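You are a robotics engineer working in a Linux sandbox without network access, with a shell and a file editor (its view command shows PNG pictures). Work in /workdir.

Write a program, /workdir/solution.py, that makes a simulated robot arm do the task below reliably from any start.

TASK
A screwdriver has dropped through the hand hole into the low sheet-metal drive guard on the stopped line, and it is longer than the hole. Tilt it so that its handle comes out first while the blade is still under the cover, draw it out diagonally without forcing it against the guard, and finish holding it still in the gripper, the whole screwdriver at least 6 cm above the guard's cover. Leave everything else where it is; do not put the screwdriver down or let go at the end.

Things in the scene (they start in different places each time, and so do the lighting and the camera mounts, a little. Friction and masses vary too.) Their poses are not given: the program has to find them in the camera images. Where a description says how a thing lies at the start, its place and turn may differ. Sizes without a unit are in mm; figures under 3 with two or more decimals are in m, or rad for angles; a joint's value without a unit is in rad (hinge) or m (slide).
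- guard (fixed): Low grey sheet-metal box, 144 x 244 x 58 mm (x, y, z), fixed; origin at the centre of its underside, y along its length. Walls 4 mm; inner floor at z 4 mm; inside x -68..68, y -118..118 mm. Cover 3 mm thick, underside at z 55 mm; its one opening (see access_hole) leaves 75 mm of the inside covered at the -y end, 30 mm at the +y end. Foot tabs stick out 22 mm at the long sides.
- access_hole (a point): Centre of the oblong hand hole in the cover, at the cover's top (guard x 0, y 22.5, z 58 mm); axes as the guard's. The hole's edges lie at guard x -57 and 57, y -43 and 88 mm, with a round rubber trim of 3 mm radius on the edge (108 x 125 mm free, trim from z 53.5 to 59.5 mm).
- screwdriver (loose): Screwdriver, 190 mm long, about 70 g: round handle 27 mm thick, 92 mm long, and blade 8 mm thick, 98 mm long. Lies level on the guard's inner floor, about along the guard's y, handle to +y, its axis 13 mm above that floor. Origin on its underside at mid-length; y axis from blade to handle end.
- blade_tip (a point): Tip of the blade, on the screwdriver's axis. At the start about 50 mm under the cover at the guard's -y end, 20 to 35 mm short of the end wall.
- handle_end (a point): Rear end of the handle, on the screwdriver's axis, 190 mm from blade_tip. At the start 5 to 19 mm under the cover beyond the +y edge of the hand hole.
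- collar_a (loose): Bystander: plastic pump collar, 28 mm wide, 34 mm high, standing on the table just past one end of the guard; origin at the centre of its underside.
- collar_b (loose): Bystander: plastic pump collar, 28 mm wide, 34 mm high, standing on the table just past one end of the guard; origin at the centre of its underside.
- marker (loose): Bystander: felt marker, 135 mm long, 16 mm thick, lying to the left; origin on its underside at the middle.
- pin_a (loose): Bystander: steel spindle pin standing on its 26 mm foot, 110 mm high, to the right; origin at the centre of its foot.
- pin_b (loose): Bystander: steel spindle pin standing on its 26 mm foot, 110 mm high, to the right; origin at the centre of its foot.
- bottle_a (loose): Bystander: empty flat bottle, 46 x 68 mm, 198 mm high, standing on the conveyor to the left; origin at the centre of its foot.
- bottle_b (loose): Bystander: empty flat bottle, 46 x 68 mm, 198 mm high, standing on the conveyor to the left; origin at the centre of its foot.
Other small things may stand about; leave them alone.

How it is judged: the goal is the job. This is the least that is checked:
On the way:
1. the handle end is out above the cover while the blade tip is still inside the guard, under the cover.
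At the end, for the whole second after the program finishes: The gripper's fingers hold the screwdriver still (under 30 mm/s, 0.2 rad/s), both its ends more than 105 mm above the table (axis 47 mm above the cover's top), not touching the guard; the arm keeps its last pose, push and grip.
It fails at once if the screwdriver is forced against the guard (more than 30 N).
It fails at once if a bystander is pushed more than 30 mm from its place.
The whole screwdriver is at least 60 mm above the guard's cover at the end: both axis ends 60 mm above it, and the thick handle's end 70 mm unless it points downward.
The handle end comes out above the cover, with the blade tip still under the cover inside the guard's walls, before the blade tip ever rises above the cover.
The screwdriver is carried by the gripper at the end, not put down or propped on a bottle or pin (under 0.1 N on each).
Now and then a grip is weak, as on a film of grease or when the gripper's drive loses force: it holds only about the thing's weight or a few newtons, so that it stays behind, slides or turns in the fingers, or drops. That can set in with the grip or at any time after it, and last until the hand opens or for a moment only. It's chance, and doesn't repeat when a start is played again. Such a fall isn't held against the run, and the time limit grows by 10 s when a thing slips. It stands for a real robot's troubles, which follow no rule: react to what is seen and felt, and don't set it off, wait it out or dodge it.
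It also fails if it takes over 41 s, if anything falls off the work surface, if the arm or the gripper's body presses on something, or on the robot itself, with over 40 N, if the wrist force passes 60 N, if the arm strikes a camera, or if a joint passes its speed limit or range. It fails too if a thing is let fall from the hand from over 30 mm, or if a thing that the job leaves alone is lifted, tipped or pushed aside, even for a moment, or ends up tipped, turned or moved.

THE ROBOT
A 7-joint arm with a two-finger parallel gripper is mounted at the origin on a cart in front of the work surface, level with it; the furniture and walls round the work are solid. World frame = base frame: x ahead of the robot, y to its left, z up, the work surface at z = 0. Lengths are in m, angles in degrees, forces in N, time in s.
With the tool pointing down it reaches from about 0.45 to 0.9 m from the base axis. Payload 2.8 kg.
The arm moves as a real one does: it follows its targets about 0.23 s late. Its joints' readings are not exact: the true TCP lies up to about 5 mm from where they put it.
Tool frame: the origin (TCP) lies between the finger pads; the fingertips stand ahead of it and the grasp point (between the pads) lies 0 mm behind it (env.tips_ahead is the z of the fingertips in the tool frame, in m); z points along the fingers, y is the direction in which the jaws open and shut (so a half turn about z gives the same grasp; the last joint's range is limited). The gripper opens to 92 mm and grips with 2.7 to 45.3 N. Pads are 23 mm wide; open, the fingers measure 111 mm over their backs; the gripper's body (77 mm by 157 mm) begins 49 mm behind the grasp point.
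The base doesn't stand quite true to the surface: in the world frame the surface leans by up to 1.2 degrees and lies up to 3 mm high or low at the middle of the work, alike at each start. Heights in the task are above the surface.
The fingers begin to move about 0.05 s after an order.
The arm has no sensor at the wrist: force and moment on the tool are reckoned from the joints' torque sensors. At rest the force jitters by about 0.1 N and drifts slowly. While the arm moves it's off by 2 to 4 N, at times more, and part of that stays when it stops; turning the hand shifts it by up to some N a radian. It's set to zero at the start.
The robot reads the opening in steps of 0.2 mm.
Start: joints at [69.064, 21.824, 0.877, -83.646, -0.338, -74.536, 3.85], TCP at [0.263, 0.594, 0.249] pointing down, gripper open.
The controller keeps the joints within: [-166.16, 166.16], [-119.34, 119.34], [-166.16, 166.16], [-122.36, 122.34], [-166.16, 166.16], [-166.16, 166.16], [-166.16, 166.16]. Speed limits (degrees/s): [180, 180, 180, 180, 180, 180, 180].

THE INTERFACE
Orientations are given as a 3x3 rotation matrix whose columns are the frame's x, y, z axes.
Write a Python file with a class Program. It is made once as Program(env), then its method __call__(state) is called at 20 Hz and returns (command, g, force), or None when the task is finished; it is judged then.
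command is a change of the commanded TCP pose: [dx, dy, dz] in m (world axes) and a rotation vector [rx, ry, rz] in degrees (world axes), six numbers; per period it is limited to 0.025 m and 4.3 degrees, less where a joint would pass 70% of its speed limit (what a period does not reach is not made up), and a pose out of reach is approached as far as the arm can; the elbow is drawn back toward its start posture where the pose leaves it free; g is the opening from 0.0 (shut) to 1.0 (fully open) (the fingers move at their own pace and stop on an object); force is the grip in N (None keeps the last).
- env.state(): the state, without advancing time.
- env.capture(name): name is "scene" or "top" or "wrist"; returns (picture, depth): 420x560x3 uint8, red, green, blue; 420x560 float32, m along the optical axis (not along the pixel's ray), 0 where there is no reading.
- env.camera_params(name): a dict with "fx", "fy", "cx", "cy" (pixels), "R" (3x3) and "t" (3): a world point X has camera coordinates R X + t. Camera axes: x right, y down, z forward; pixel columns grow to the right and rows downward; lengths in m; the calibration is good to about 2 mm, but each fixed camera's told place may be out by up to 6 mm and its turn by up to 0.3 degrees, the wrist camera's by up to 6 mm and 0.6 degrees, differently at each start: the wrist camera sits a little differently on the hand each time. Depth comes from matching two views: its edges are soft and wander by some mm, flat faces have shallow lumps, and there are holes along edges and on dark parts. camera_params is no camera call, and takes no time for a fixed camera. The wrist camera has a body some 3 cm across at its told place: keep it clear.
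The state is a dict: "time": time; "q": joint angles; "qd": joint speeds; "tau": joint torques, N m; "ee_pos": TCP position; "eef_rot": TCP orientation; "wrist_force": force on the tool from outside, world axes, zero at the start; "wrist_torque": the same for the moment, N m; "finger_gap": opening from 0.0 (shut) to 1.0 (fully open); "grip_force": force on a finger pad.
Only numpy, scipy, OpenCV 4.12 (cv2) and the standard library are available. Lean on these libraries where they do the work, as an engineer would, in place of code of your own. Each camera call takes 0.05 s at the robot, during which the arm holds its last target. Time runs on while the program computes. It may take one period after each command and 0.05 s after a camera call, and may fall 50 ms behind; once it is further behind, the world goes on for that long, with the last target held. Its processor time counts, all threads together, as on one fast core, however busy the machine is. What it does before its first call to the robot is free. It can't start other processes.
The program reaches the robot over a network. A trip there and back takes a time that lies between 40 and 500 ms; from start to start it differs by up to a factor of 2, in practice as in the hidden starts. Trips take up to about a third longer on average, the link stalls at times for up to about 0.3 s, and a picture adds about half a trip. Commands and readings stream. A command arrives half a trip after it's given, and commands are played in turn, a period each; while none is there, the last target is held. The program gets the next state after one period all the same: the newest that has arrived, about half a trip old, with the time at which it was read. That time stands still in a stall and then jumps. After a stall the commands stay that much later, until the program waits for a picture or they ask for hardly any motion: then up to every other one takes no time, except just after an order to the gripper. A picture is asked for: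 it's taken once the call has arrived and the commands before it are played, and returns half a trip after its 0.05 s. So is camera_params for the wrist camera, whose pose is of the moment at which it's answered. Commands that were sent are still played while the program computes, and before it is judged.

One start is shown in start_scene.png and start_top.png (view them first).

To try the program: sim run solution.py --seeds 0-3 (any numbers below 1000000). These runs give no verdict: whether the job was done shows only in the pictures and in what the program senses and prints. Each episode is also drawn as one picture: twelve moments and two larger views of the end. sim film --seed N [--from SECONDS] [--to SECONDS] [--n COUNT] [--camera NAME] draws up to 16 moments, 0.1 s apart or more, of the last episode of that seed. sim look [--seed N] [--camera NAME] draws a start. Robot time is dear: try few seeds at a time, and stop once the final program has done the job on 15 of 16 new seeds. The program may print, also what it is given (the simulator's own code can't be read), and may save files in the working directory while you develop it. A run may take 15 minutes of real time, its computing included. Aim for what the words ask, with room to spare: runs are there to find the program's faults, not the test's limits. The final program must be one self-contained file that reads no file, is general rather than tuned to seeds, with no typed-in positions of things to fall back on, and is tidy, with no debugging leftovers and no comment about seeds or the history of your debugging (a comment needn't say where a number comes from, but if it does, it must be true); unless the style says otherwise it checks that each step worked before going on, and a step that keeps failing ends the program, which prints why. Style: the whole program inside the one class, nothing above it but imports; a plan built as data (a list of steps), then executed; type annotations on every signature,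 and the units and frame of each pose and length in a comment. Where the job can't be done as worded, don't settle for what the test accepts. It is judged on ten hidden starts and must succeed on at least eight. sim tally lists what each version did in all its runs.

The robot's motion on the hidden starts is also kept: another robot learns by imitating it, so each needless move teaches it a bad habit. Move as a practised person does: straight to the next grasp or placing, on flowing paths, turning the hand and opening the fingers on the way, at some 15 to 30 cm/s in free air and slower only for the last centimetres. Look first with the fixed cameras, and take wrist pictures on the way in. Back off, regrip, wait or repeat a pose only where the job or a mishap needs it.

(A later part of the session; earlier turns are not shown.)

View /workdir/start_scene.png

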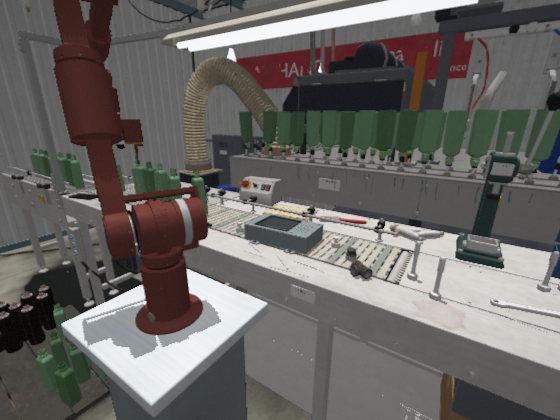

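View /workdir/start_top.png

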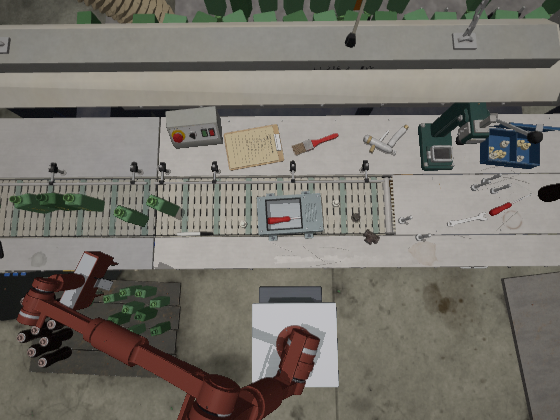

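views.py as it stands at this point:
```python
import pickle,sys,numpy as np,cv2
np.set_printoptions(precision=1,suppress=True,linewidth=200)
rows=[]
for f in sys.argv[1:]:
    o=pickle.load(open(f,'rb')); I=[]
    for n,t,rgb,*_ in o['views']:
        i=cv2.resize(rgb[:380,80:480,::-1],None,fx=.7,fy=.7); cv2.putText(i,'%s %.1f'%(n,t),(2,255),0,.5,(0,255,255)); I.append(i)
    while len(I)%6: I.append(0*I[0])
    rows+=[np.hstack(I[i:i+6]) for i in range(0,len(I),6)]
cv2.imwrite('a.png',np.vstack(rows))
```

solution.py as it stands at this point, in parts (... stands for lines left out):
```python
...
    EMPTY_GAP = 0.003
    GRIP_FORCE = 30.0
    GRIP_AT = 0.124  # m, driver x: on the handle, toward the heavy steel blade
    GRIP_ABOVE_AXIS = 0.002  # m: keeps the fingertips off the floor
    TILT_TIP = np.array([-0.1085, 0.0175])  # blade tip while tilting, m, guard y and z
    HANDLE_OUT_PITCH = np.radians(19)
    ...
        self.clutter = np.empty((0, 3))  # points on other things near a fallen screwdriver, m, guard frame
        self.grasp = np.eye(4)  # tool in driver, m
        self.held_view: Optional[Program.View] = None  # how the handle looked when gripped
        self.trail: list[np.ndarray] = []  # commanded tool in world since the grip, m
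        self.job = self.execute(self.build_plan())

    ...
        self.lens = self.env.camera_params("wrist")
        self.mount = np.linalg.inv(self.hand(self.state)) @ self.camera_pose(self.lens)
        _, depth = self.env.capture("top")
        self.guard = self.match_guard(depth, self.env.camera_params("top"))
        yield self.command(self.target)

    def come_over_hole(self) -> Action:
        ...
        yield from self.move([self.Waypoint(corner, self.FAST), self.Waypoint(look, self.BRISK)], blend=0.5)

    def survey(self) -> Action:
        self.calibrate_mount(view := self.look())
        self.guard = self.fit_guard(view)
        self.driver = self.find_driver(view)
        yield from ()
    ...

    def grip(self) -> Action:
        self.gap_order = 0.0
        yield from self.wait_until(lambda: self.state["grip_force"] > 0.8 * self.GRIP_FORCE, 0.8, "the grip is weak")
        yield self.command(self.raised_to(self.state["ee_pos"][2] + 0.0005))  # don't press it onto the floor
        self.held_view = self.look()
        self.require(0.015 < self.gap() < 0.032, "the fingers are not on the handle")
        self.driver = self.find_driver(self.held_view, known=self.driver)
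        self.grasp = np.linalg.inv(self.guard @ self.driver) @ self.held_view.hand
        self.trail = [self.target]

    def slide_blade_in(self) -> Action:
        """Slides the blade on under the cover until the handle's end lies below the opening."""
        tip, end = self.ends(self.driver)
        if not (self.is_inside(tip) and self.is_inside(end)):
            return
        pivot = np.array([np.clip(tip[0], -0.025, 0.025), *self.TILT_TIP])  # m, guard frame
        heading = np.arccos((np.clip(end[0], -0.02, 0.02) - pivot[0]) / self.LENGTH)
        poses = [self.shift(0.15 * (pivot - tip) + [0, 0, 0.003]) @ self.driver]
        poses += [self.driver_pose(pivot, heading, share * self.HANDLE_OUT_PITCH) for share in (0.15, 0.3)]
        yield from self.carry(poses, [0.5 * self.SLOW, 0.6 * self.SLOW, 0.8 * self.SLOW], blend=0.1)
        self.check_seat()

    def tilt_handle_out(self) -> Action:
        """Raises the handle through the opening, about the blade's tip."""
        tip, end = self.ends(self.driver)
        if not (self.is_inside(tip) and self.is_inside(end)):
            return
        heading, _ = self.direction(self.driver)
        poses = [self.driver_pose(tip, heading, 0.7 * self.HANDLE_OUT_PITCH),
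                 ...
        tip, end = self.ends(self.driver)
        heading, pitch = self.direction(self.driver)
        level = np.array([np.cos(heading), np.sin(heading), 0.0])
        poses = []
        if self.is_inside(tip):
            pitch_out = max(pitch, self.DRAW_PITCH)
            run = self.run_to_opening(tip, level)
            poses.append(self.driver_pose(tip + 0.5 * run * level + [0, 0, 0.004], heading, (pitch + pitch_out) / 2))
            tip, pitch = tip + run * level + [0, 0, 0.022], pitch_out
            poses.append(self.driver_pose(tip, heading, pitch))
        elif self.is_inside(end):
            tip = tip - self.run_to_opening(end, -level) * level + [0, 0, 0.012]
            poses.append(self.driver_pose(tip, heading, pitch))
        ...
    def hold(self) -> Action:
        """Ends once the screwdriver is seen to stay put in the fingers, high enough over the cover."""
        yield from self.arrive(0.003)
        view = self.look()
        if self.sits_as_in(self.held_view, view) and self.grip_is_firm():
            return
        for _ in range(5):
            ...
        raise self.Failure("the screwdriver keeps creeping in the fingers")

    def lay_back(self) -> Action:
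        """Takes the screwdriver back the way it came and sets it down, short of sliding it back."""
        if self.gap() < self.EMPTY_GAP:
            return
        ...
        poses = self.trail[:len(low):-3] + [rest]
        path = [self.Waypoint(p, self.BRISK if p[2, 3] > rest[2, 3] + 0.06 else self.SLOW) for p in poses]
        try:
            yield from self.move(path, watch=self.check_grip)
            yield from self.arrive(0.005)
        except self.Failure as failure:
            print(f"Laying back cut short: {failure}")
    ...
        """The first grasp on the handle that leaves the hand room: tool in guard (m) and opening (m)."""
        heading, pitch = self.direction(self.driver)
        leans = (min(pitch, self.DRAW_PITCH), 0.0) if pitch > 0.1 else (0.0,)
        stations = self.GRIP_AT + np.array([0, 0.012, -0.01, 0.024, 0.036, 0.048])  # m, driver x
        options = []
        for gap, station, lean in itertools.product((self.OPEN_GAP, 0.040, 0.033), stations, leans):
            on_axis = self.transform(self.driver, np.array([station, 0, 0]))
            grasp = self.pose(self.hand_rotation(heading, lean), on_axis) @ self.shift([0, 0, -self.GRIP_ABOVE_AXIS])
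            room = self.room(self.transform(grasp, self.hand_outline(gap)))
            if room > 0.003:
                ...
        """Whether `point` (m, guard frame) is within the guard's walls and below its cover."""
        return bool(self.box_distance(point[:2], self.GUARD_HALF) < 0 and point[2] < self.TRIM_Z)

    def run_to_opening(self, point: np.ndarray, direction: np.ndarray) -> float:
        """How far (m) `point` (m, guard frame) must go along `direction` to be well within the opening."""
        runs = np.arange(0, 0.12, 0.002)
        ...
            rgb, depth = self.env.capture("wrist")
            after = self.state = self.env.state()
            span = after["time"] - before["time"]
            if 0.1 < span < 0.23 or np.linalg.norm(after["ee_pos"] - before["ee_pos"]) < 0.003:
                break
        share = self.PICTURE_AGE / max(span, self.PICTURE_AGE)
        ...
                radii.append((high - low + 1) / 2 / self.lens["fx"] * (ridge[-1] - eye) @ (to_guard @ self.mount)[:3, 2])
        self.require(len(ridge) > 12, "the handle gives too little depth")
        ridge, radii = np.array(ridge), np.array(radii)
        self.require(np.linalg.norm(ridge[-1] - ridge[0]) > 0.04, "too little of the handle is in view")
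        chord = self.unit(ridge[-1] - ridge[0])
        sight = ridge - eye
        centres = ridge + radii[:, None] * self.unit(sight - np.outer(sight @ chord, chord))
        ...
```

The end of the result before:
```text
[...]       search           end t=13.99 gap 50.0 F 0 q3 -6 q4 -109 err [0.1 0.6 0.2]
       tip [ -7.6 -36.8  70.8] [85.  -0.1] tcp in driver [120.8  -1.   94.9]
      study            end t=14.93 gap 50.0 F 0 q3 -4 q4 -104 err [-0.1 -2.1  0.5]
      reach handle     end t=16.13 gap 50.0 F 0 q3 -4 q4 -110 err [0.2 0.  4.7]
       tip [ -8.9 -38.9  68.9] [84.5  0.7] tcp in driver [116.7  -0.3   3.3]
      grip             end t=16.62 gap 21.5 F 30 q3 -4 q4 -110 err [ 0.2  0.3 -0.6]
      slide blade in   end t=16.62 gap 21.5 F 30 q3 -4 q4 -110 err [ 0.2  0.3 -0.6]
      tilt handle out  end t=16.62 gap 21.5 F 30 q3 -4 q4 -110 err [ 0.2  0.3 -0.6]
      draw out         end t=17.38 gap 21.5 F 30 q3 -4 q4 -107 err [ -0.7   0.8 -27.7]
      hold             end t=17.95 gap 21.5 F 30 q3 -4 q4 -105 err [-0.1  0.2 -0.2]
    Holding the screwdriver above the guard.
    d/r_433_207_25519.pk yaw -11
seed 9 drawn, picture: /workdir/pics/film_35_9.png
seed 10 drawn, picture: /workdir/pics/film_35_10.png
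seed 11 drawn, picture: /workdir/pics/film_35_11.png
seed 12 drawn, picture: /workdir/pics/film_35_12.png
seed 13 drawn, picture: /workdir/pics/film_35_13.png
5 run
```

```bash
cd /workdir; python3 views.py d/r_468* d/r_450* d/r_433*
```

View /workdir/a.png

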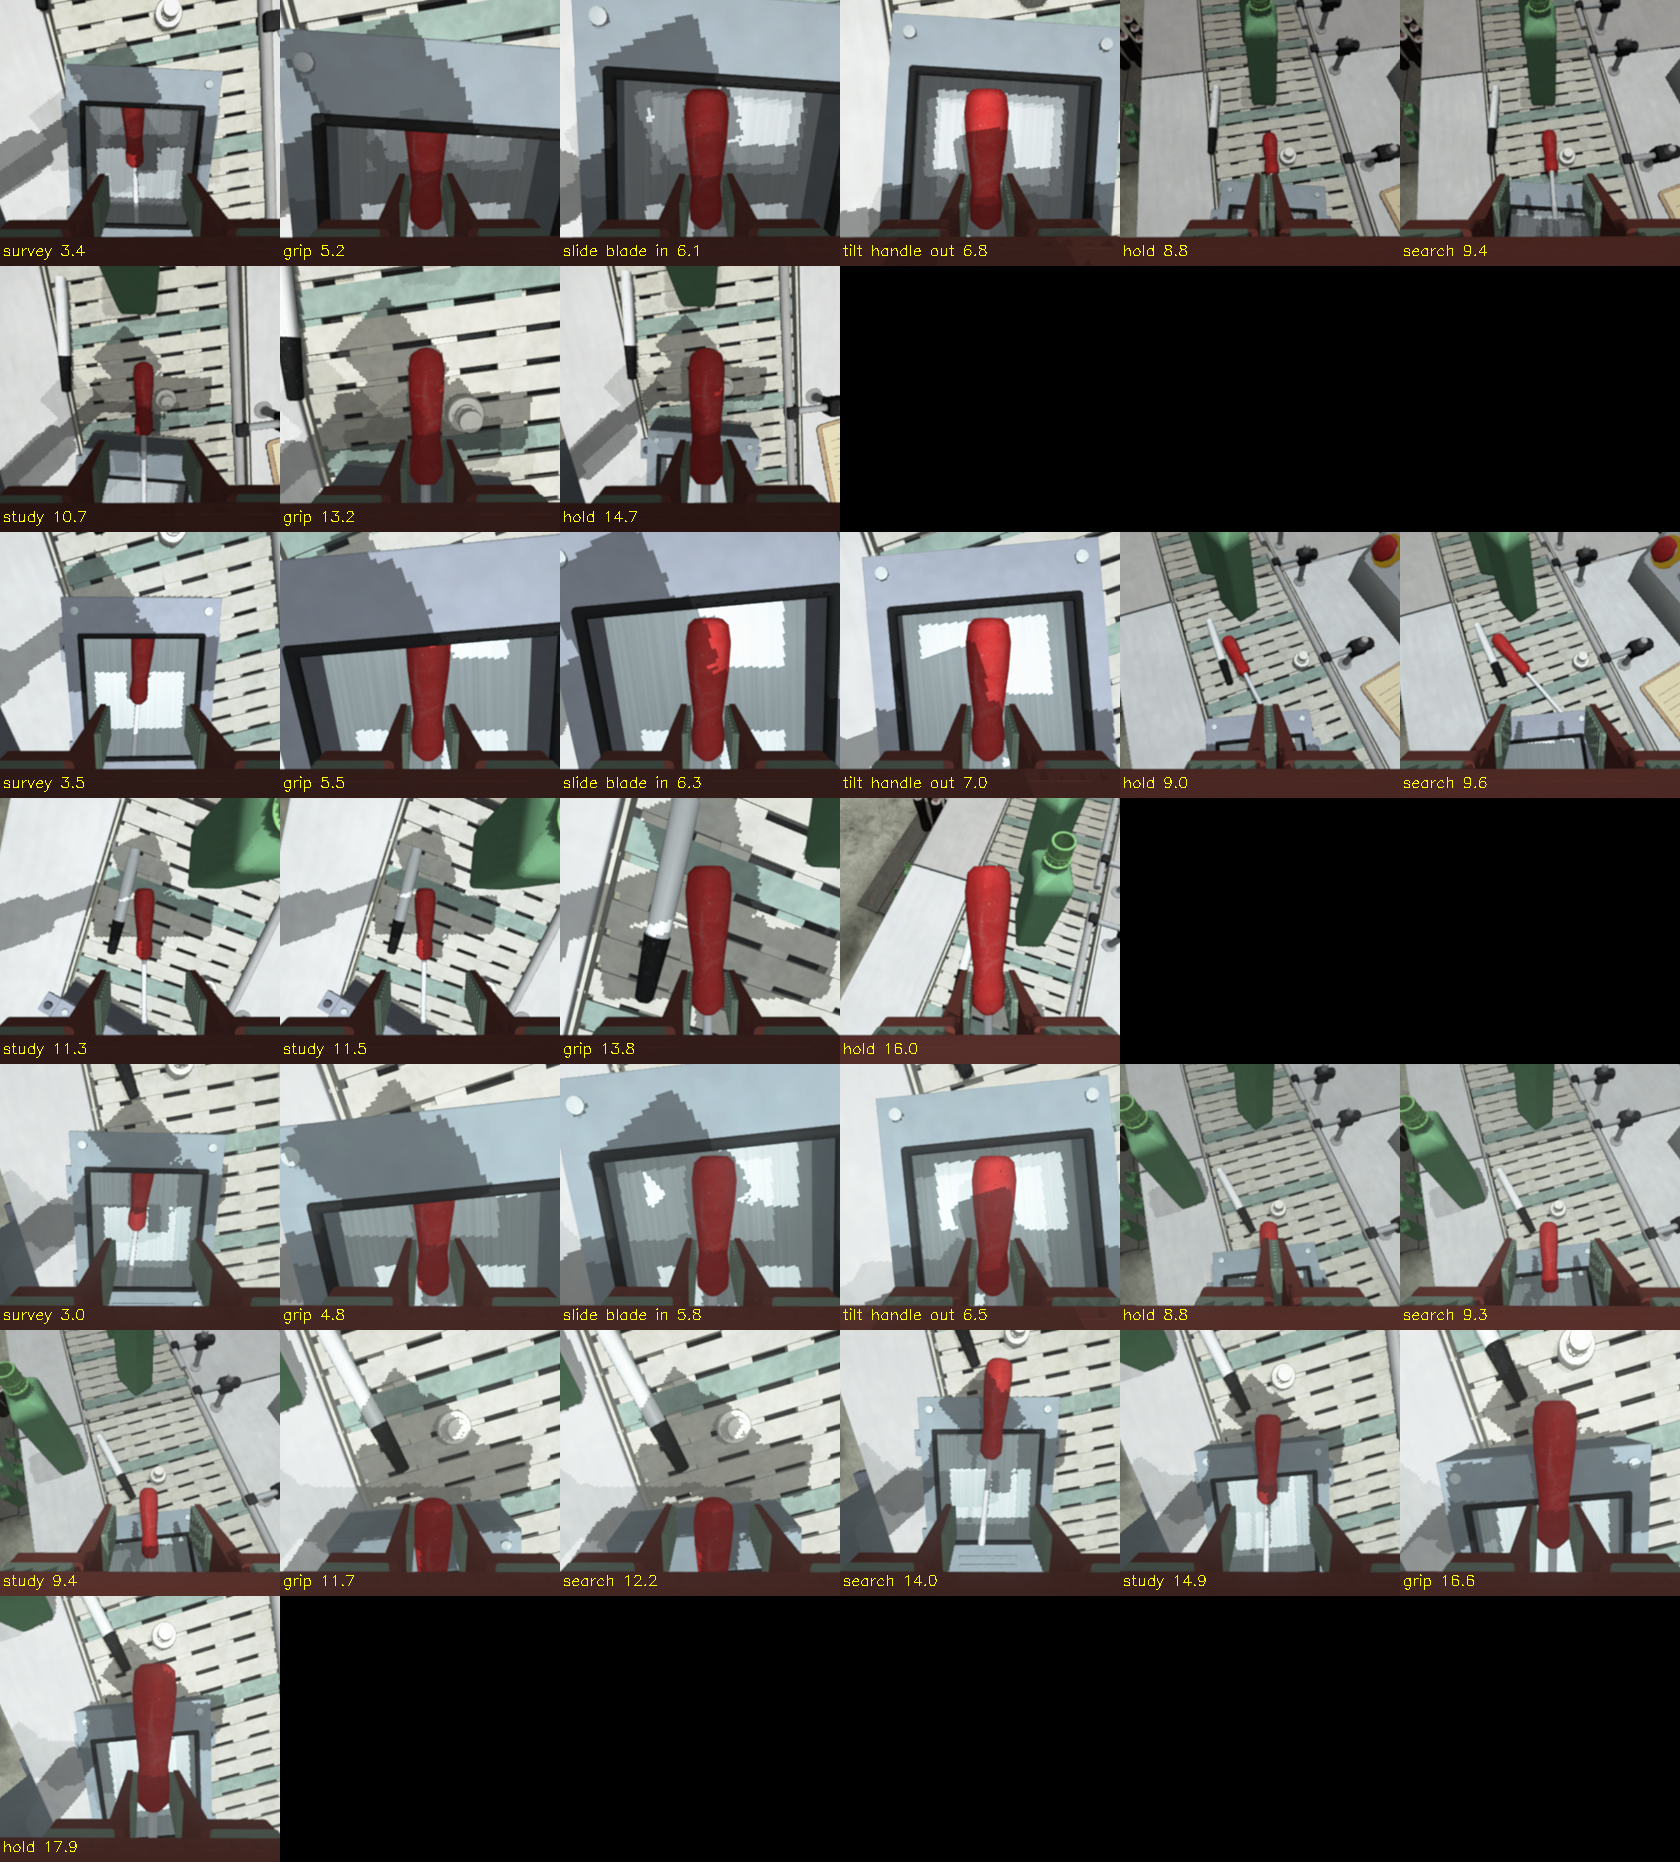

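```bash
cd /workdir; cat > e4.py <<'E'
exec(open('ed.py').read())
rp("GRIP_ABOVE_AXIS = 0.002  # m: keeps the fingertips off the floor","GRIP_ABOVE_AXIS = (0.002, 0.005)  # m, in order of preference: keeps the fingertips off the floor")
rp("for gap, station, lean in itertools.product((self.OPEN_GAP, 0.040, 0.033), stations, leans):","for station, gap, lean, rise in itertools.product(stations, gaps, leans, self.GRIP_ABOVE_AXIS):")
rp("        options = []\n","        gaps = (self.OPEN_GAP, 0.040, 0.033)\n        options = []\n")
rp("self.shift([0, 0, -self.GRIP_ABOVE_AXIS])","self.shift([0, 0, -rise])")
rp("[0, 0.012, -0.01, 0.024, 0.036, 0.048]","[0, -0.01, 0.012, 0.024, 0.036]")
rp('0.8, "the grip is weak")','0.8,\n                                   "the fingers take no firm hold")')
rp('''        tip, end = self.ends(self.driver)
        if not (self.is_inside(tip) and self.is_inside(end)):
            return
        pivot''','''        if not all(self.ends_inside()):
            return
        tip, end = self.ends(self.driver)
        pivot''')
rp('''        tip, end = self.ends(self.driver)
        if not (self.is_inside(tip) and self.is_inside(end)):
            return
''','''        if not all(self.ends_inside()):
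            return
        tip, _ = self.ends(self.driver)
''')
rp('''0.8 * self.SLOW], blend=0.1)
''','''0.8 * self.SLOW], blend=0.1)
        lying = self.driver_pose(np.array([*pivot[:2], self.FLOOR_Z + self.AXIS_HEIGHT]), heading, 0.0)
        self.trail = [self.guard @ lying @ self.grasp]  # the slide need never be undone
''')
rp("        poses = []\n        if self.is_inside(tip):","        tip_inside, end_inside = self.ends_inside()\n        poses = []\n        if tip_inside:")
rp("elif self.is_inside(end):","elif end_inside:")
rp("    def run_to_opening(",'''    def ends_inside(self) -> list[bool]:
        """Whether the blade's end and the handle's end reach into the guard."""
        stations = (0.012, self.LENGTH - 0.012)  # m, driver x: short of the ends, which may touch a wall
        return [self.is_inside(self.transform(self.driver, np.array([x, 0, 0]))) for x in stations]

    def run_to_opening(''')
a=s.index('        """Takes the screwdriver back'); b=s.index("        try:\n            yield from self.move(path, watch=self.check_grip)")
s=s[:a]+'''        """Takes the screwdriver back the way it came, to where it can lie."""
        if self.gap() < self.EMPTY_GAP:
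            return
        rest = self.trail[0]
        path = [self.Waypoint(pose, self.BRISK if pose[2, 3] > rest[2, 3] + 0.06 else self.SLOW)
                for pose in self.trail[:0:-3] + [rest]]
'''+s[b:]
rp("# commanded tool in world since the grip, m","# tool in world, m: where the screwdriver can lie, then the path since")
rp('''        self.require(np.linalg.norm(ridge[-1] - ridge[0]) > 0.04, "too little of the handle is in view")
''','''        self.require(0.035 < np.linalg.norm(ridge[-1] - ridge[0]) < 0.09 and 0.008 < np.median(radii) < 0.015,
                     "the red thing in view has not the handle's size")
''')
rp("0.1 < span < 0.23","0.1 < span < 0.21")
rp('''self.env.camera_params("top"))
        yield self.command(self.target)''','''self.env.camera_params("top"))
        yield from ()''')
rp("        self.calibrate_mount(view := self.look())\n","        view = self.look()\n        self.calibrate_mount(view)\n")
open('solution.py','w').write(s)
E
python3 e4.py; cat solution.py; awk 'length>120{print FILENAME": "FNR" "length}' solution.py
```

```text
import itertools
from typing import Any, Callable, Generator, NamedTuple, Optional

import cv2
import numpy as np
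from scipy.ndimage import convolve1d, distance_transform_edt
from scipy.optimize import least_squares
from scipy.spatial.distance import cdist
from scipy.spatial.transform import Rotation


class Program:
    """Takes the screwdriver out of the drive guard, handle first, and holds it.

    Lengths are in m, angles in rad, forces in N, times in s. A pose is a 4x4 matrix. Frames:
      world   the robot's base.
      guard   centre of the guard's underside; y toward the handle's end, z up.
      tool    the TCP; z along the fingers, y along the jaws' travel.
      driver  the blade's tip; x along the axis toward the handle, y level.
    """

    Command = tuple[np.ndarray, float, float]
    Action = Generator[Command, None, None]

    class Failure(Exception):
        """A step's check did not hold."""

    class Step(NamedTuple):
        name: str
        action: Callable[[], "Program.Action"]
        remedy: tuple["Program.Step", ...] = ()  # done when the step fails
        resume: Optional[str] = None  # step that follows the remedy; None ends the program

    class Waypoint(NamedTuple):
        pose: np.ndarray  # tool in world, m
        speed: float  # of the TCP on the way there, m/s

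    class View(NamedTuple):
        rgb: np.ndarray
        points: np.ndarray  # per pixel, m, tool frame; NaN without depth
        hand: np.ndarray  # tool in world when the picture was taken, m
        gap: float  # between the pads, m

    # Guard, m, guard frame.
    GUARD_HALF = np.array([0.072, 0.122])
    HOLE_CENTRE = np.array([0.0, 0.0225])
    HOLE_HALF = np.array([0.054, 0.0625])  # free opening inside the trim
    WALL = 0.004
    FLOOR_Z = 0.004
    COVER_Z = 0.058
    TRIM_Z = 0.0565
    TRIM_RADIUS = 0.003

    # Screwdriver, m, along the driver frame's x or from its axis.
    LENGTH = 0.190
    BLADE_LENGTH = 0.098
    HANDLE_RADIUS = 0.0135
    AXIS_HEIGHT = 0.013  # above what it lies on

    # Robot.
    PERIOD = 0.05
    START_TARGET = np.array([0.263, 0.594, 0.249])  # commanded TCP at the start, m, world
    FULL_GAP = 0.092
    FINGER_HALF_WIDTH = 0.0115  # m, tool x
    FINGER_THICKNESS = 0.0095  # m, tool y
    BODY_CORNER = np.array([0.0385, 0.0785, -0.049])  # m, tool frame
    PAD_CORNER = np.array([0.0105, 0.0, -0.031])  # pads' front face, middle and root, m, tool frame
    PICTURE_AGE = 0.07  # of a wrist picture, against the state that comes with it, s

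    # Choices.
    TRAVEL_Z = 0.25  # TCP, m, world: the fingertips pass over the bottles
    LOOK_FROM = np.array([0.0, 0.035, 0.14])  # TCP for the wrist picture, m, guard frame
    SEARCH_Z = 0.165  # TCP, m, guard frame: the gripper's body is above the bottles
    OPEN_GAP = 0.050
    EMPTY_GAP = 0.003
    GRIP_FORCE = 30.0
    GRIP_AT = 0.124  # m, driver x: on the handle, toward the heavy steel blade
    GRIP_ABOVE_AXIS = (0.002, 0.005)  # m, in order of preference: keeps the fingertips off the floor
    TILT_TIP = np.array([-0.1085, 0.0175])  # blade tip while tilting, m, guard y and z
    HANDLE_OUT_PITCH = np.radians(19)
    DRAW_PITCH = np.radians(36)
    FINAL_CLEARANCE = 0.09  # lower end over the cover, m
    FAST, BRISK, SLOW = 0.28, 0.16, 0.07  # m/s
    TURN_RATE = np.radians(50)  # rad/s
    CONTACT_FORCE = 12.0
    MAX_FAILURES = 4  # of any one step

    def __init__(self, env: Any) -> None:
        self.env = env
        self.state: dict[str, Any] = {}
        self.target = np.eye(4)  # commanded tool in world, m
        self.gap_order = self.FULL_GAP
        self.lens: dict[str, Any] = {}  # the wrist camera's parameters
        self.mount = np.eye(4)  # wrist camera in tool, m
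        self.guard = np.eye(4)  # guard in world, m
        self.driver = np.eye(4)  # driver in guard, m
        self.clutter = np.empty((0, 3))  # points on other things near a fallen screwdriver, m, guard frame
        self.grasp = np.eye(4)  # tool in driver, m
        self.held_view: Optional[Program.View] = None  # how the handle looked when gripped
        self.trail: list[np.ndarray] = []  # tool in world, m: where the screwdriver can lie, then the path since
        self.job = self.execute(self.build_plan())

    def __call__(self, state: dict[str, Any]) -> Optional[Command]:
        self.state = state
        return next(self.job, None)

    # ------------------------------------------------------------------ plan

    def build_plan(self) -> list[Step]:
        step = self.Step
        look_again = (step("let go", self.let_go), step("search", self.search), step("study", self.study))
        lay_back = (step("lay back", self.lay_back), *look_again)
        return [
            step("find guard", self.find_guard, (), "find guard"),
            step("come over hole", self.come_over_hole),
            step("survey", self.survey, (), "survey"),
            step("reach handle", self.reach_handle, look_again, "reach handle"),
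            step("grip", self.grip, look_again, "reach handle"),
            step("slide blade in", self.slide_blade_in, lay_back, "reach handle"),
            step("tilt handle out", self.tilt_handle_out, lay_back, "reach handle"),
            step("draw out", self.draw_out, lay_back, "reach handle"),
            step("hold", self.hold, lay_back, "reach handle"),
        ]

    def execute(self, plan: list[Step]) -> Action:
        names = [step.name for step in plan]
        failures = dict.fromkeys(names, 0)
        index = 0
        while index < len(plan):
            step = plan[index]
            try:
                yield from step.action()
                index += 1
            except self.Failure as failure:
                failures[step.name] += 1
                print(f"'{step.name}' failed: {failure}")
                if step.resume is None or failures[step.name] >= self.MAX_FAILURES:
                    print(f"Giving up at '{step.name}'.")
                    return
                try:
                    for remedy in step.remedy:
                        yield from remedy.action()
                except self.Failure as second:
                    print(f"Giving up, '{remedy.name}' failed: {second}")
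                    return
                index = names.index(step.resume)
        print("Holding the screwdriver above the guard.")

    def require(self, condition: bool, complaint: str) -> None:
        if not condition:
            raise self.Failure(complaint)

    # ----------------------------------------------------------------- steps

    def find_guard(self) -> Action:
        self.target = self.pose(self.state["eef_rot"], self.START_TARGET)
        self.lens = self.env.camera_params("wrist")
        self.mount = np.linalg.inv(self.hand(self.state)) @ self.camera_pose(self.lens)
        _, depth = self.env.capture("top")
        self.guard = self.match_guard(depth, self.env.camera_params("top"))
        yield from ()

    def come_over_hole(self) -> Action:
        look = self.look_pose(self.LOOK_FROM, np.pi / 2)
        back = self.target[:2, 3] - look[:2, 3]
        corner = look.copy()  # the descent begins only over the guard
        corner[:3, 3] = [*(look[:2, 3] + 0.03 * back / np.linalg.norm(back)), self.TRAVEL_Z]
        self.gap_order = self.OPEN_GAP
        yield from self.move([self.Waypoint(corner, self.FAST), self.Waypoint(look, self.BRISK)], blend=0.5)

    def survey(self) -> Action:
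        view = self.look()
        self.calibrate_mount(view)
        self.guard = self.fit_guard(view)
        self.driver = self.find_driver(view)
        yield from ()

    def reach_handle(self) -> Action:
        grasp, self.gap_order = self.choose_grasp()
        goal = self.guard @ grasp
        path = []
        offset = np.linalg.inv(goal) @ self.target  # present tool in the goal's tool frame, m
        if np.any(np.abs(offset[:3, 3]) > [0.025, 0.006, 0.05]) or offset[1, 1] < np.cos(0.15):
            above, near = (goal @ self.shift([0, 0, -distance]) for distance in (0.055, 0.02))
            path = [self.Waypoint(pose, self.BRISK) for pose in (self.raised_to(above[2, 3]), above, near)]
        yield from self.move(path + [self.Waypoint(goal, self.SLOW)])
        yield from self.arrive(0.005)

    def grip(self) -> Action:
        self.gap_order = 0.0
        yield from self.wait_until(lambda: self.state["grip_force"] > 0.8 * self.GRIP_FORCE, 0.8,
                                   "the fingers take no firm hold")
        yield self.command(self.raised_to(self.state["ee_pos"][2] + 0.0005))  # don't press it onto the floor
        self.held_view = self.look()
        self.require(0.015 < self.gap() < 0.032, "the fingers are not on the handle")
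        self.driver = self.find_driver(self.held_view, known=self.driver)
        self.grasp = np.linalg.inv(self.guard @ self.driver) @ self.held_view.hand
        self.trail = [self.target]

    def slide_blade_in(self) -> Action:
        """Slides the blade on under the cover until the handle's end lies below the opening."""
        if not all(self.ends_inside()):
            return
        tip, end = self.ends(self.driver)
        pivot = np.array([np.clip(tip[0], -0.025, 0.025), *self.TILT_TIP])  # m, guard frame
        heading = np.arccos((np.clip(end[0], -0.02, 0.02) - pivot[0]) / self.LENGTH)
        poses = [self.shift(0.15 * (pivot - tip) + [0, 0, 0.003]) @ self.driver]
        poses += [self.driver_pose(pivot, heading, share * self.HANDLE_OUT_PITCH) for share in (0.15, 0.3)]
        yield from self.carry(poses, [0.5 * self.SLOW, 0.6 * self.SLOW, 0.8 * self.SLOW], blend=0.1)
        lying = self.driver_pose(np.array([*pivot[:2], self.FLOOR_Z + self.AXIS_HEIGHT]), heading, 0.0)
        self.trail = [self.guard @ lying @ self.grasp]  # the slide need never be undone
        self.check_seat()

    def tilt_handle_out(self) -> Action:
        """Raises the handle through the opening, about the blade's tip."""
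        if not all(self.ends_inside()):
            return
        tip, _ = self.ends(self.driver)
        heading, _ = self.direction(self.driver)
        poses = [self.driver_pose(tip, heading, 0.7 * self.HANDLE_OUT_PITCH),
                 self.driver_pose(tip + [0, 0.002, 0], heading, self.HANDLE_OUT_PITCH)]
        yield from self.carry(poses, [self.SLOW, self.SLOW], blend=0.1)
        self.check_seat()

    def draw_out(self) -> Action:
        """Draws the covered end into the opening, then lifts the screwdriver clear."""
        tip, end = self.ends(self.driver)
        heading, pitch = self.direction(self.driver)
        level = np.array([np.cos(heading), np.sin(heading), 0.0])
        tip_inside, end_inside = self.ends_inside()
        poses = []
        if tip_inside:
            pitch_out = max(pitch, self.DRAW_PITCH)
            run = self.run_to_opening(tip, level)
            poses.append(self.driver_pose(tip + 0.5 * run * level + [0, 0, 0.004], heading, (pitch + pitch_out) / 2))
            tip, pitch = tip + run * level + [0, 0, 0.022], pitch_out
            poses.append(self.driver_pose(tip, heading, pitch))
        elif end_inside:
            tip = tip - self.run_to_opening(end, -level) * level + [0, 0, 0.012]
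            poses.append(self.driver_pose(tip, heading, pitch))
        lowest = tip[2] + min(0.0, self.LENGTH * np.sin(pitch) - self.HANDLE_RADIUS)
        poses.append(self.driver_pose(tip + [0, 0, self.COVER_Z + self.FINAL_CLEARANCE - lowest], heading, pitch))
        yield from self.carry(poses, [0.12] * (len(poses) - 1) + [0.2], blend=0.3)

    def hold(self) -> Action:
        """Ends once the screwdriver is seen to stay put in the fingers, high enough over the cover."""
        yield from self.arrive(0.003)
        view = self.look()
        if self.sits_as_in(self.held_view, view) and self.grip_is_firm():
            return
        for _ in range(5):
            self.check_grip()
            lack = self.COVER_Z + self.FINAL_CLEARANCE - self.lowest_end(view)
            if lack > 0.015:
                print("The screwdriver has sunk in the fingers: lifting it further.")
                higher = self.raised_to(self.target[2, 3] + lack)
                yield from self.move([self.Waypoint(higher, self.BRISK)], watch=self.check_grip)
                yield from self.arrive(0.003)
            else:
                yield from self.pause(0.3)
            earlier, view = view, self.look()
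            if self.sits_as_in(earlier, view):
                return
        raise self.Failure("the screwdriver keeps creeping in the fingers")

    def lay_back(self) -> Action:
        """Takes the screwdriver back the way it came, to where it can lie."""
        if self.gap() < self.EMPTY_GAP:
            return
        rest = self.trail[0]
        path = [self.Waypoint(pose, self.BRISK if pose[2, 3] > rest[2, 3] + 0.06 else self.SLOW)
                for pose in self.trail[:0:-3] + [rest]]
        try:
            yield from self.move(path, watch=self.check_grip)
            yield from self.arrive(0.005)
        except self.Failure as failure:
            print(f"Laying back cut short: {failure}")

    def let_go(self) -> Action:
        self.gap_order = self.OPEN_GAP
        yield from self.wait_until(lambda: self.gap() > self.OPEN_GAP - 0.002, 1.5, "the hand does not open")

    def search(self) -> Action:
        """Looks for the screwdriver from where the hand is, then from higher up over the guard."""
        for height in (None, self.SEARCH_Z, 2 * self.SEARCH_Z):
            try:
                if height is not None:
                    yield from self.go_over(np.array([*self.LOOK_FROM[:2], height]), np.pi / 2)
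                self.driver = self.find_driver(self.look())
                return
            except self.Failure as failure:
                complaint = str(failure)
        raise self.Failure(complaint)

    def study(self) -> Action:
        """Sees from close by that the screwdriver has come to rest, and what stands round it."""
        handle = np.array([self.GRIP_AT, 0, 0, 1])  # m, driver frame
        offset = (self.guard @ self.driver @ handle)[:3] - self.target[:3, 3]  # m, world
        if np.linalg.norm(offset[:2]) > 0.05 or offset[2] < -0.18:
            over = np.array([*(self.driver @ handle)[:2], self.SEARCH_Z])
            yield from self.go_over(over, self.direction(self.driver)[0])
        for _ in range(12):
            view = self.look()
            earlier, self.driver = self.driver, self.find_driver(view, known=self.driver)
            if np.linalg.norm((self.driver - earlier) @ handle) < 0.002:
                self.clutter = self.find_clutter(view)
                return
            yield from self.pause(0.1)
        raise self.Failure("the screwdriver does not come to rest")

    # ---------------------------------------------------------------- motion

    def command(self, pose: np.ndarray) -> Command:
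        """One period's order toward `pose` (tool in world, m)."""
        travel = pose[:3, 3] - self.target[:3, 3]
< truncated lines 316-488 >
...])
        self.require(score > 0.6, "the top camera shows no guard")
        return guard

    def look(self) -> View:
        """A wrist picture with the hand's pose at its moment; taken again if a stalled link blurs that moment."""
        for _ in range(3):
            before = self.env.state()
            rgb, depth = self.env.capture("wrist")
            after = self.state = self.env.state()
            span = after["time"] - before["time"]
            if 0.1 < span < 0.21 or np.linalg.norm(after["ee_pos"] - before["ee_pos"]) < 0.003:
                break
        share = self.PICTURE_AGE / max(span, self.PICTURE_AGE)
        turn = Rotation.from_matrix(before["eef_rot"] @ after["eef_rot"].T).as_rotvec()
        hand = self.pose(Rotation.from_rotvec(share * turn).as_matrix() @ after["eef_rot"],
                         after["ee_pos"] + share * (before["ee_pos"] - after["ee_pos"]))
        return self.View(rgb, self.transform(self.mount, self.unproject(depth, self.lens)), hand, self.gap())

    def calibrate_mount(self, view: View) -> None:
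        """Shifts the wrist camera's mount, and `view`, so that the pads are seen where they are."""
        x, y, z = np.moveaxis(view.points, -1, 0)
        fingers = (np.abs(x) < 0.025) & (np.abs(np.abs(y) - view.gap / 2) < 0.018) & (z > -0.045) & (z < 0)
        points, colours = view.points[fingers], view.rgb[fingers]
        is_pad = colours[:, 1] > colours[:, 0]
        pads, flanks = points[is_pad], points[~is_pad]
        sides = [pads[pads[:, 1] < 0], pads[pads[:, 1] > 0]]
        if min(len(flanks), *map(len, sides)) < 200:
            print("The pads are not seen: keeping the camera's told place.")
            return
        seen = [np.percentile(flanks[:, 0], 75), np.mean([np.median(side[:, 1]) for side in sides]),
                np.percentile(pads[:, 2], 4)]
        error = np.clip(seen - self.PAD_CORNER, -0.007, 0.007)
        self.mount[:3, 3] -= error
        view.points[...] -= error

    def fit_guard(self, view: View) -> np.ndarray:
        """Guard in world (m): the cover's plane, then its edges, fitted to a wrist picture."""
        guard = self.guard
        cloud = view.points[::3, ::3].reshape(-1, 3)
        for tolerance in (0.018, 0.005, 0.002):
            local = self.transform(np.linalg.inv(guard) @ view.hand, cloud)
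            on = local[(self.cover_distance(local[:, :2]) < -0.004) & (np.abs(local[:, 2] - self.COVER_Z) < tolerance)]
            self.require(len(on) > 300, "the wrist camera does not see the cover")
            slope_x, slope_y, height = np.linalg.lstsq(np.c_[on[:, :2], np.ones(len(on))], on[:, 2], rcond=None)[0]
            tilt = Rotation.from_rotvec([slope_y, -slope_x, 0]).as_matrix()
            guard = guard @ self.pose(tilt, np.array([0, 0, height]) - tilt[:, 2] * self.COVER_Z)

        to_guard = np.linalg.inv(guard) @ view.hand
        z = view.points @ to_guard[2, :3] + to_guard[2, 3]
        z = z[tuple(distance_transform_edt(np.isnan(z), return_distances=False, return_indices=True))]
        low = z < (self.COVER_Z + self.FLOOR_Z) / 2 + 0.004
        edges = (self.grow(low, 1) & self.grow(~low, 1)) & ~self.grow(z > self.COVER_Z + 0.012, 8)
        eye, rays = self.rays(to_guard, np.argwhere(edges)[::3, ::-1])
        xy = (eye + rays * (self.TRIM_Z - eye[2]) / rays[:, 2:])[:, :2]  # m, guard frame
        xy = xy[np.abs(self.cover_distance(xy)) < 0.02]
        self.require(len(xy) > 150, "the wrist camera does not see the cover's edges")

        def misfit(guess: np.ndarray) -> np.ndarray:
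            turn = Rotation.from_euler("z", guess[2]).as_matrix()[:2, :2]
            return self.cover_distance((xy - guess[:2]) @ turn)

        rough = least_squares(misfit, np.zeros(3), loss="soft_l1", f_scale=0.003, x_scale=[1, 1, 10], ftol=1e-3)
        fit = least_squares(misfit, rough.x, loss="cauchy", f_scale=0.001, x_scale=[1, 1, 10], ftol=1e-4)
        self.require(np.median(np.abs(fit.fun)) < 0.002, "the cover's edges do not fit the guard")
        return guard @ self.pose(Rotation.from_euler("z", fit.x[2]).as_matrix(), [*fit.x[:2], 0.0])

    def own_pixels(self, view: View) -> np.ndarray:
        """Mask of the gripper in a wrist picture."""
        mask = self.grow((view.points[..., 2] < self.BODY_CORNER[2]) & (view.points[..., 0] < 0.028), 3).astype(np.uint8)
        width = self.FINGER_HALF_WIDTH + 0.001
        for side in (-1, 1):
            corners = itertools.product((-width, width), side * (view.gap / 2 + np.array([0.0, 0.013])),
                                        (-0.06, self.env.tips_ahead + 0.003))
            pixels = self.project(self.transform(np.linalg.inv(self.mount), np.array([*corners])), self.lens)
            cv2.fillConvexPoly(mask, cv2.convexHull(pixels.round().astype(np.int32)), 1)
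        return mask > 0

    def red_pixels(self, view: View) -> np.ndarray:
        """Mask of what has the handle's colour, without the gripper."""
        red, other = view.rgb[..., 0].astype(np.float32), np.maximum(view.rgb[..., 1], view.rgb[..., 2])
        mask = (red - other > 0.33 * red + 4) & ~self.own_pixels(view)
        return cv2.morphologyEx(mask.astype(np.uint8), cv2.MORPH_OPEN, np.ones((5, 5), np.uint8)) > 0

    def find_driver(self, view: View, known: Optional[np.ndarray] = None) -> np.ndarray:
        """Driver in guard (m), from the red handle nearest the guard in a wrist picture.

        Should the handle's front end be hidden, the place along the axis is that of the `known` pose.
        """
        to_guard = np.linalg.inv(self.guard) @ view.hand
        count, labels, stats, _ = cv2.connectedComponentsWithStats(self.red_pixels(view).astype(np.uint8))
        blobs = [labels == k for k in range(1, count) if stats[k, cv2.CC_STAT_AREA] > 300]
        blobs = [blob for blob in blobs if np.isfinite(view.points[blob]).mean() > 0.5]
        offsets = [np.linalg.norm(self.transform(to_guard, np.nanmedian(view.points[blob], axis=0))[:2]) for blob in blobs]
        self.require(min(offsets, default=np.inf) < 0.35, "the handle is not in view")
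        blob = blobs[np.argmin(offsets)]

        # Slices across the handle's picture give its width and a point on its ridge.
        pixels = np.argwhere(blob)[:, ::-1]
        along, across = np.linalg.svd(pixels - pixels.mean(axis=0), full_matrices=False)[2]
        station, side = pixels @ along, pixels @ across
        points = self.transform(to_guard, view.points[blob])
        eye, _ = self.rays(to_guard, pixels[:1])
        ridge, radii = [], []
        for start in np.linspace(*np.percentile(station, [7, 90]), 20):
            cut = (station >= start) & (station < start + 3)
            low, high = side[cut].min(), side[cut].max()
            middle = cut & (np.abs(side - (low + high) / 2) < 0.15 * (high - low)) & np.isfinite(points[:, 0])
            if middle.any():
                ridge.append(points[middle].mean(axis=0))
                radii.append((high - low + 1) / 2 / self.lens["fx"] * (ridge[-1] - eye) @ (to_guard @ self.mount)[:3, 2])
        self.require(len(ridge) > 12, "the handle gives too little depth")
        ridge, radii = np.array(ridge), np.array(radii)
        self.require(0.035 < np.linalg.norm(ridge[-1] - ridge[0]) < 0.09 and 0.008 < np.median(radii) < 0.015,
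                     "the red thing in view has not the handle's size")
        chord = self.unit(ridge[-1] - ridge[0])
        sight = ridge - eye
        centres = ridge + radii[:, None] * self.unit(sight - np.outer(sight @ chord, chord))
        axis, centre = np.split(cv2.fitLine(centres * 1000, cv2.DIST_HUBER, 0, 0.01, 0.001).ravel().astype(float), 2)
        centre = centre / 1000

        lying_z = self.FLOOR_Z + self.AXIS_HEIGHT
        if self.is_inside(centre) and abs(centre[2] - lying_z) < 0.005 and abs(axis[2]) < 0.08:
            # Level on the floor, where it has no room to turn round.
            centre, axis = np.array([*centre[:2], lying_z]), self.unit(axis * [1, 1, 0]) * np.sign(axis[1])
        elif (axis @ chord > 0) != (np.median(radii[-7:]) > np.median(radii[:7])):
            axis = -axis  # the handle thickens toward its rear end

        # Where the line of sight to the handle's front end passes the axis, the blade begins.
        station = station * np.sign(axis @ chord)
        front = pixels[station < station.min() + 1.5].mean(axis=0)
        hidden = self.grow(np.pad(self.own_pixels(view)[1:-1, 1:-1], 1, constant_values=True), 3)
        if hidden[round(front[1]), round(front[0])]:
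            self.require(known is not None, "the handle's front end is hidden")
            reach = (self.transform(known, np.array([self.BLADE_LENGTH, 0, 0])) - centre) @ axis
        else:
            ray = self.rays(to_guard, front[None])[1][0]
            reach = np.linalg.lstsq(np.c_[axis, -ray], eye - centre, rcond=None)[0][0]
        tip = centre + (reach - self.BLADE_LENGTH) * axis
        return self.driver_pose(tip, np.arctan2(axis[1], axis[0]), np.arcsin(axis[2]))

    def find_clutter(self, view: View) -> np.ndarray:
        """Points (m, guard frame) on whatever else stands within the hand's reach of the screwdriver."""
        points = self.transform(np.linalg.inv(self.guard) @ view.hand, view.points)
        height = np.nan_to_num(points[..., 2], nan=-1.0).astype(np.float32)
        smooth = cv2.morphologyEx(height, cv2.MORPH_GRADIENT, np.ones((3, 3), np.uint8)) < 0.006
        points = points[smooth & (height > 0.01) & ~self.grow(self.own_pixels(view), 6)]
        local = self.transform(np.linalg.inv(self.driver), points)
        local[:, 0] -= np.clip(local[:, 0], 0, self.LENGTH)
        near = (np.linalg.norm(local, axis=1) > self.HANDLE_RADIUS + 0.004) & (np.linalg.norm(local[:, :2], axis=1) < 0.14)
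        points = points[near & (self.box_distance(points, self.GUARD_HALF) > 0.008)]
        return np.unique((points / 0.004).round(), axis=0) * 0.004

    def lowest_end(self, view: View) -> float:
        """Height (m, guard frame) of the held screwdriver's lower end; the worst case if it can't be made out."""
        try:
            driver = self.find_driver(view, known=np.linalg.inv(self.guard) @ view.hand @ np.linalg.inv(self.grasp))
            axis = (np.linalg.inv(view.hand) @ self.guard @ driver)[:3, 0]  # tool frame
            if axis @ self.grasp[0, :3] > np.cos(0.5):
                return min(end[2] for end in self.ends(driver))
        except self.Failure as failure:
            print(f"Taking it to hang straight down: {failure}")
        return (np.linalg.inv(self.guard) @ view.hand)[2, 3] - self.LENGTH

    def sits_as_in(self, earlier: View, view: View) -> bool:
        """Whether the handle is where it was in the fingers in the `earlier` wrist picture."""
        was, now = (self.red_pixels(v) & (np.linalg.norm(v.points, axis=-1) < 0.11) for v in (earlier, view))
        both = was & now
        if both.sum() < 0.7 * max(was.sum(), 500) or view.gap < self.EMPTY_GAP:
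            return False
        sunk = np.percentile(np.linalg.norm(view.points[both] - earlier.points[both], axis=1), 75)  # m
        slid = abs(np.percentile(np.nonzero(was)[0], 99.5) - np.percentile(np.nonzero(now)[0], 99.5))  # pixel rows
        return bool(sunk < 0.003 and slid < 7)

    # -------------------------------------------------------------- geometry

    def gap(self) -> float:
        """Present opening, m."""
        return self.state["finger_gap"] * self.FULL_GAP

    def hand(self, state: dict[str, Any]) -> np.ndarray:
        """Measured tool in world, m."""
        return self.pose(state["eef_rot"], state["ee_pos"])

    def camera_pose(self, lens: dict[str, Any]) -> np.ndarray:
        """Camera in world, m."""
        return np.linalg.inv(self.pose(lens["R"], lens["t"]))

    def driver_pose(self, tip: np.ndarray, heading: float, pitch: float) -> np.ndarray:
        """Driver in guard, with its `tip` there (m) and its handle raised by `pitch`."""
        return self.pose(Rotation.from_euler("ZY", [heading, -pitch]).as_matrix(), tip)

    def ends(self, driver: np.ndarray) -> tuple[np.ndarray, np.ndarray]:
        """Blade tip and handle end, m, in the frame that `driver` is given in."""
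        return driver[:3, 3], driver[:3, 3] + self.LENGTH * driver[:3, 0]

    def cover_distance(self, xy: np.ndarray) -> np.ndarray:
        """Distance (m) of `xy` (m, guard frame) from the cover's edges; negative on the cover."""
        return np.maximum(self.box_distance(xy, self.GUARD_HALF), self.hole_margin(xy))

    def rays(self, tool: np.ndarray, pixels: np.ndarray) -> tuple[np.ndarray, np.ndarray]:
        """The wrist camera's place (m) and its rays through `pixels`, in the frame that `tool` is given in."""
        camera, lens = tool @ self.mount, self.lens
        plane = (pixels - [lens["cx"], lens["cy"]]) / [lens["fx"], lens["fy"]]
        return camera[:3, 3], np.c_[plane, np.ones(len(plane))] @ camera[:3, :3].T

    def shift(self, offset: Any) -> np.ndarray:
        """Pure translation by `offset` m."""
        return self.pose(np.eye(3), offset)

    @staticmethod
    def direction(driver: np.ndarray) -> tuple[float, float]:
        """Heading and pitch of the screwdriver's axis."""
        return np.arctan2(driver[1, 0], driver[0, 0]), np.arcsin(driver[2, 0])

    @staticmethod
    def pose(rotation: np.ndarray, position: Any) -> np.ndarray:
        matrix = np.eye(4)
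        matrix[:3, :3], matrix[:3, 3] = rotation, position
        return matrix

    @staticmethod
    def transform(pose: np.ndarray, points: np.ndarray) -> np.ndarray:
        return points @ pose[:3, :3].T + pose[:3, 3]

    @staticmethod
    def unit(vectors: np.ndarray) -> np.ndarray:
        return vectors / np.linalg.norm(vectors, axis=-1, keepdims=True)

    @staticmethod
    def box_distance(xy: np.ndarray, half: np.ndarray) -> np.ndarray:
        """How far `xy` is beyond the nearest side of a centred rectangle, m; negative within it."""
        return np.maximum(np.abs(xy[..., 0]) - half[0], np.abs(xy[..., 1]) - half[1])

    @staticmethod
    def grow(mask: np.ndarray, pixels: int) -> np.ndarray:
        return cv2.dilate(mask.astype(np.uint8), np.ones((2 * pixels + 1,) * 2, np.uint8)) > 0

    @staticmethod
    def unproject(depth: np.ndarray, lens: dict[str, Any]) -> np.ndarray:
        """A point per pixel, m, camera frame; NaN without depth."""
        rows, columns = np.ogrid[:depth.shape[0], :depth.shape[1]]
        z = np.where(depth > 0, depth, np.nan)
        return np.stack([(columns - lens["cx"]) / lens["fx"] * z, (rows - lens["cy"]) / lens["fy"] * z, z], axis=-1)

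    @staticmethod
    def project(points: np.ndarray, lens: dict[str, Any]) -> np.ndarray:
        """Pixel column and row of `points` (m, camera frame)."""
        return points[..., :2] / points[..., 2:] * [lens["fx"], lens["fy"]] + [lens["cx"], lens["cy"]]
solution.py: 557 121
solution.py: 581 123
solution.py: 598 121
solution.py: 637 123
```

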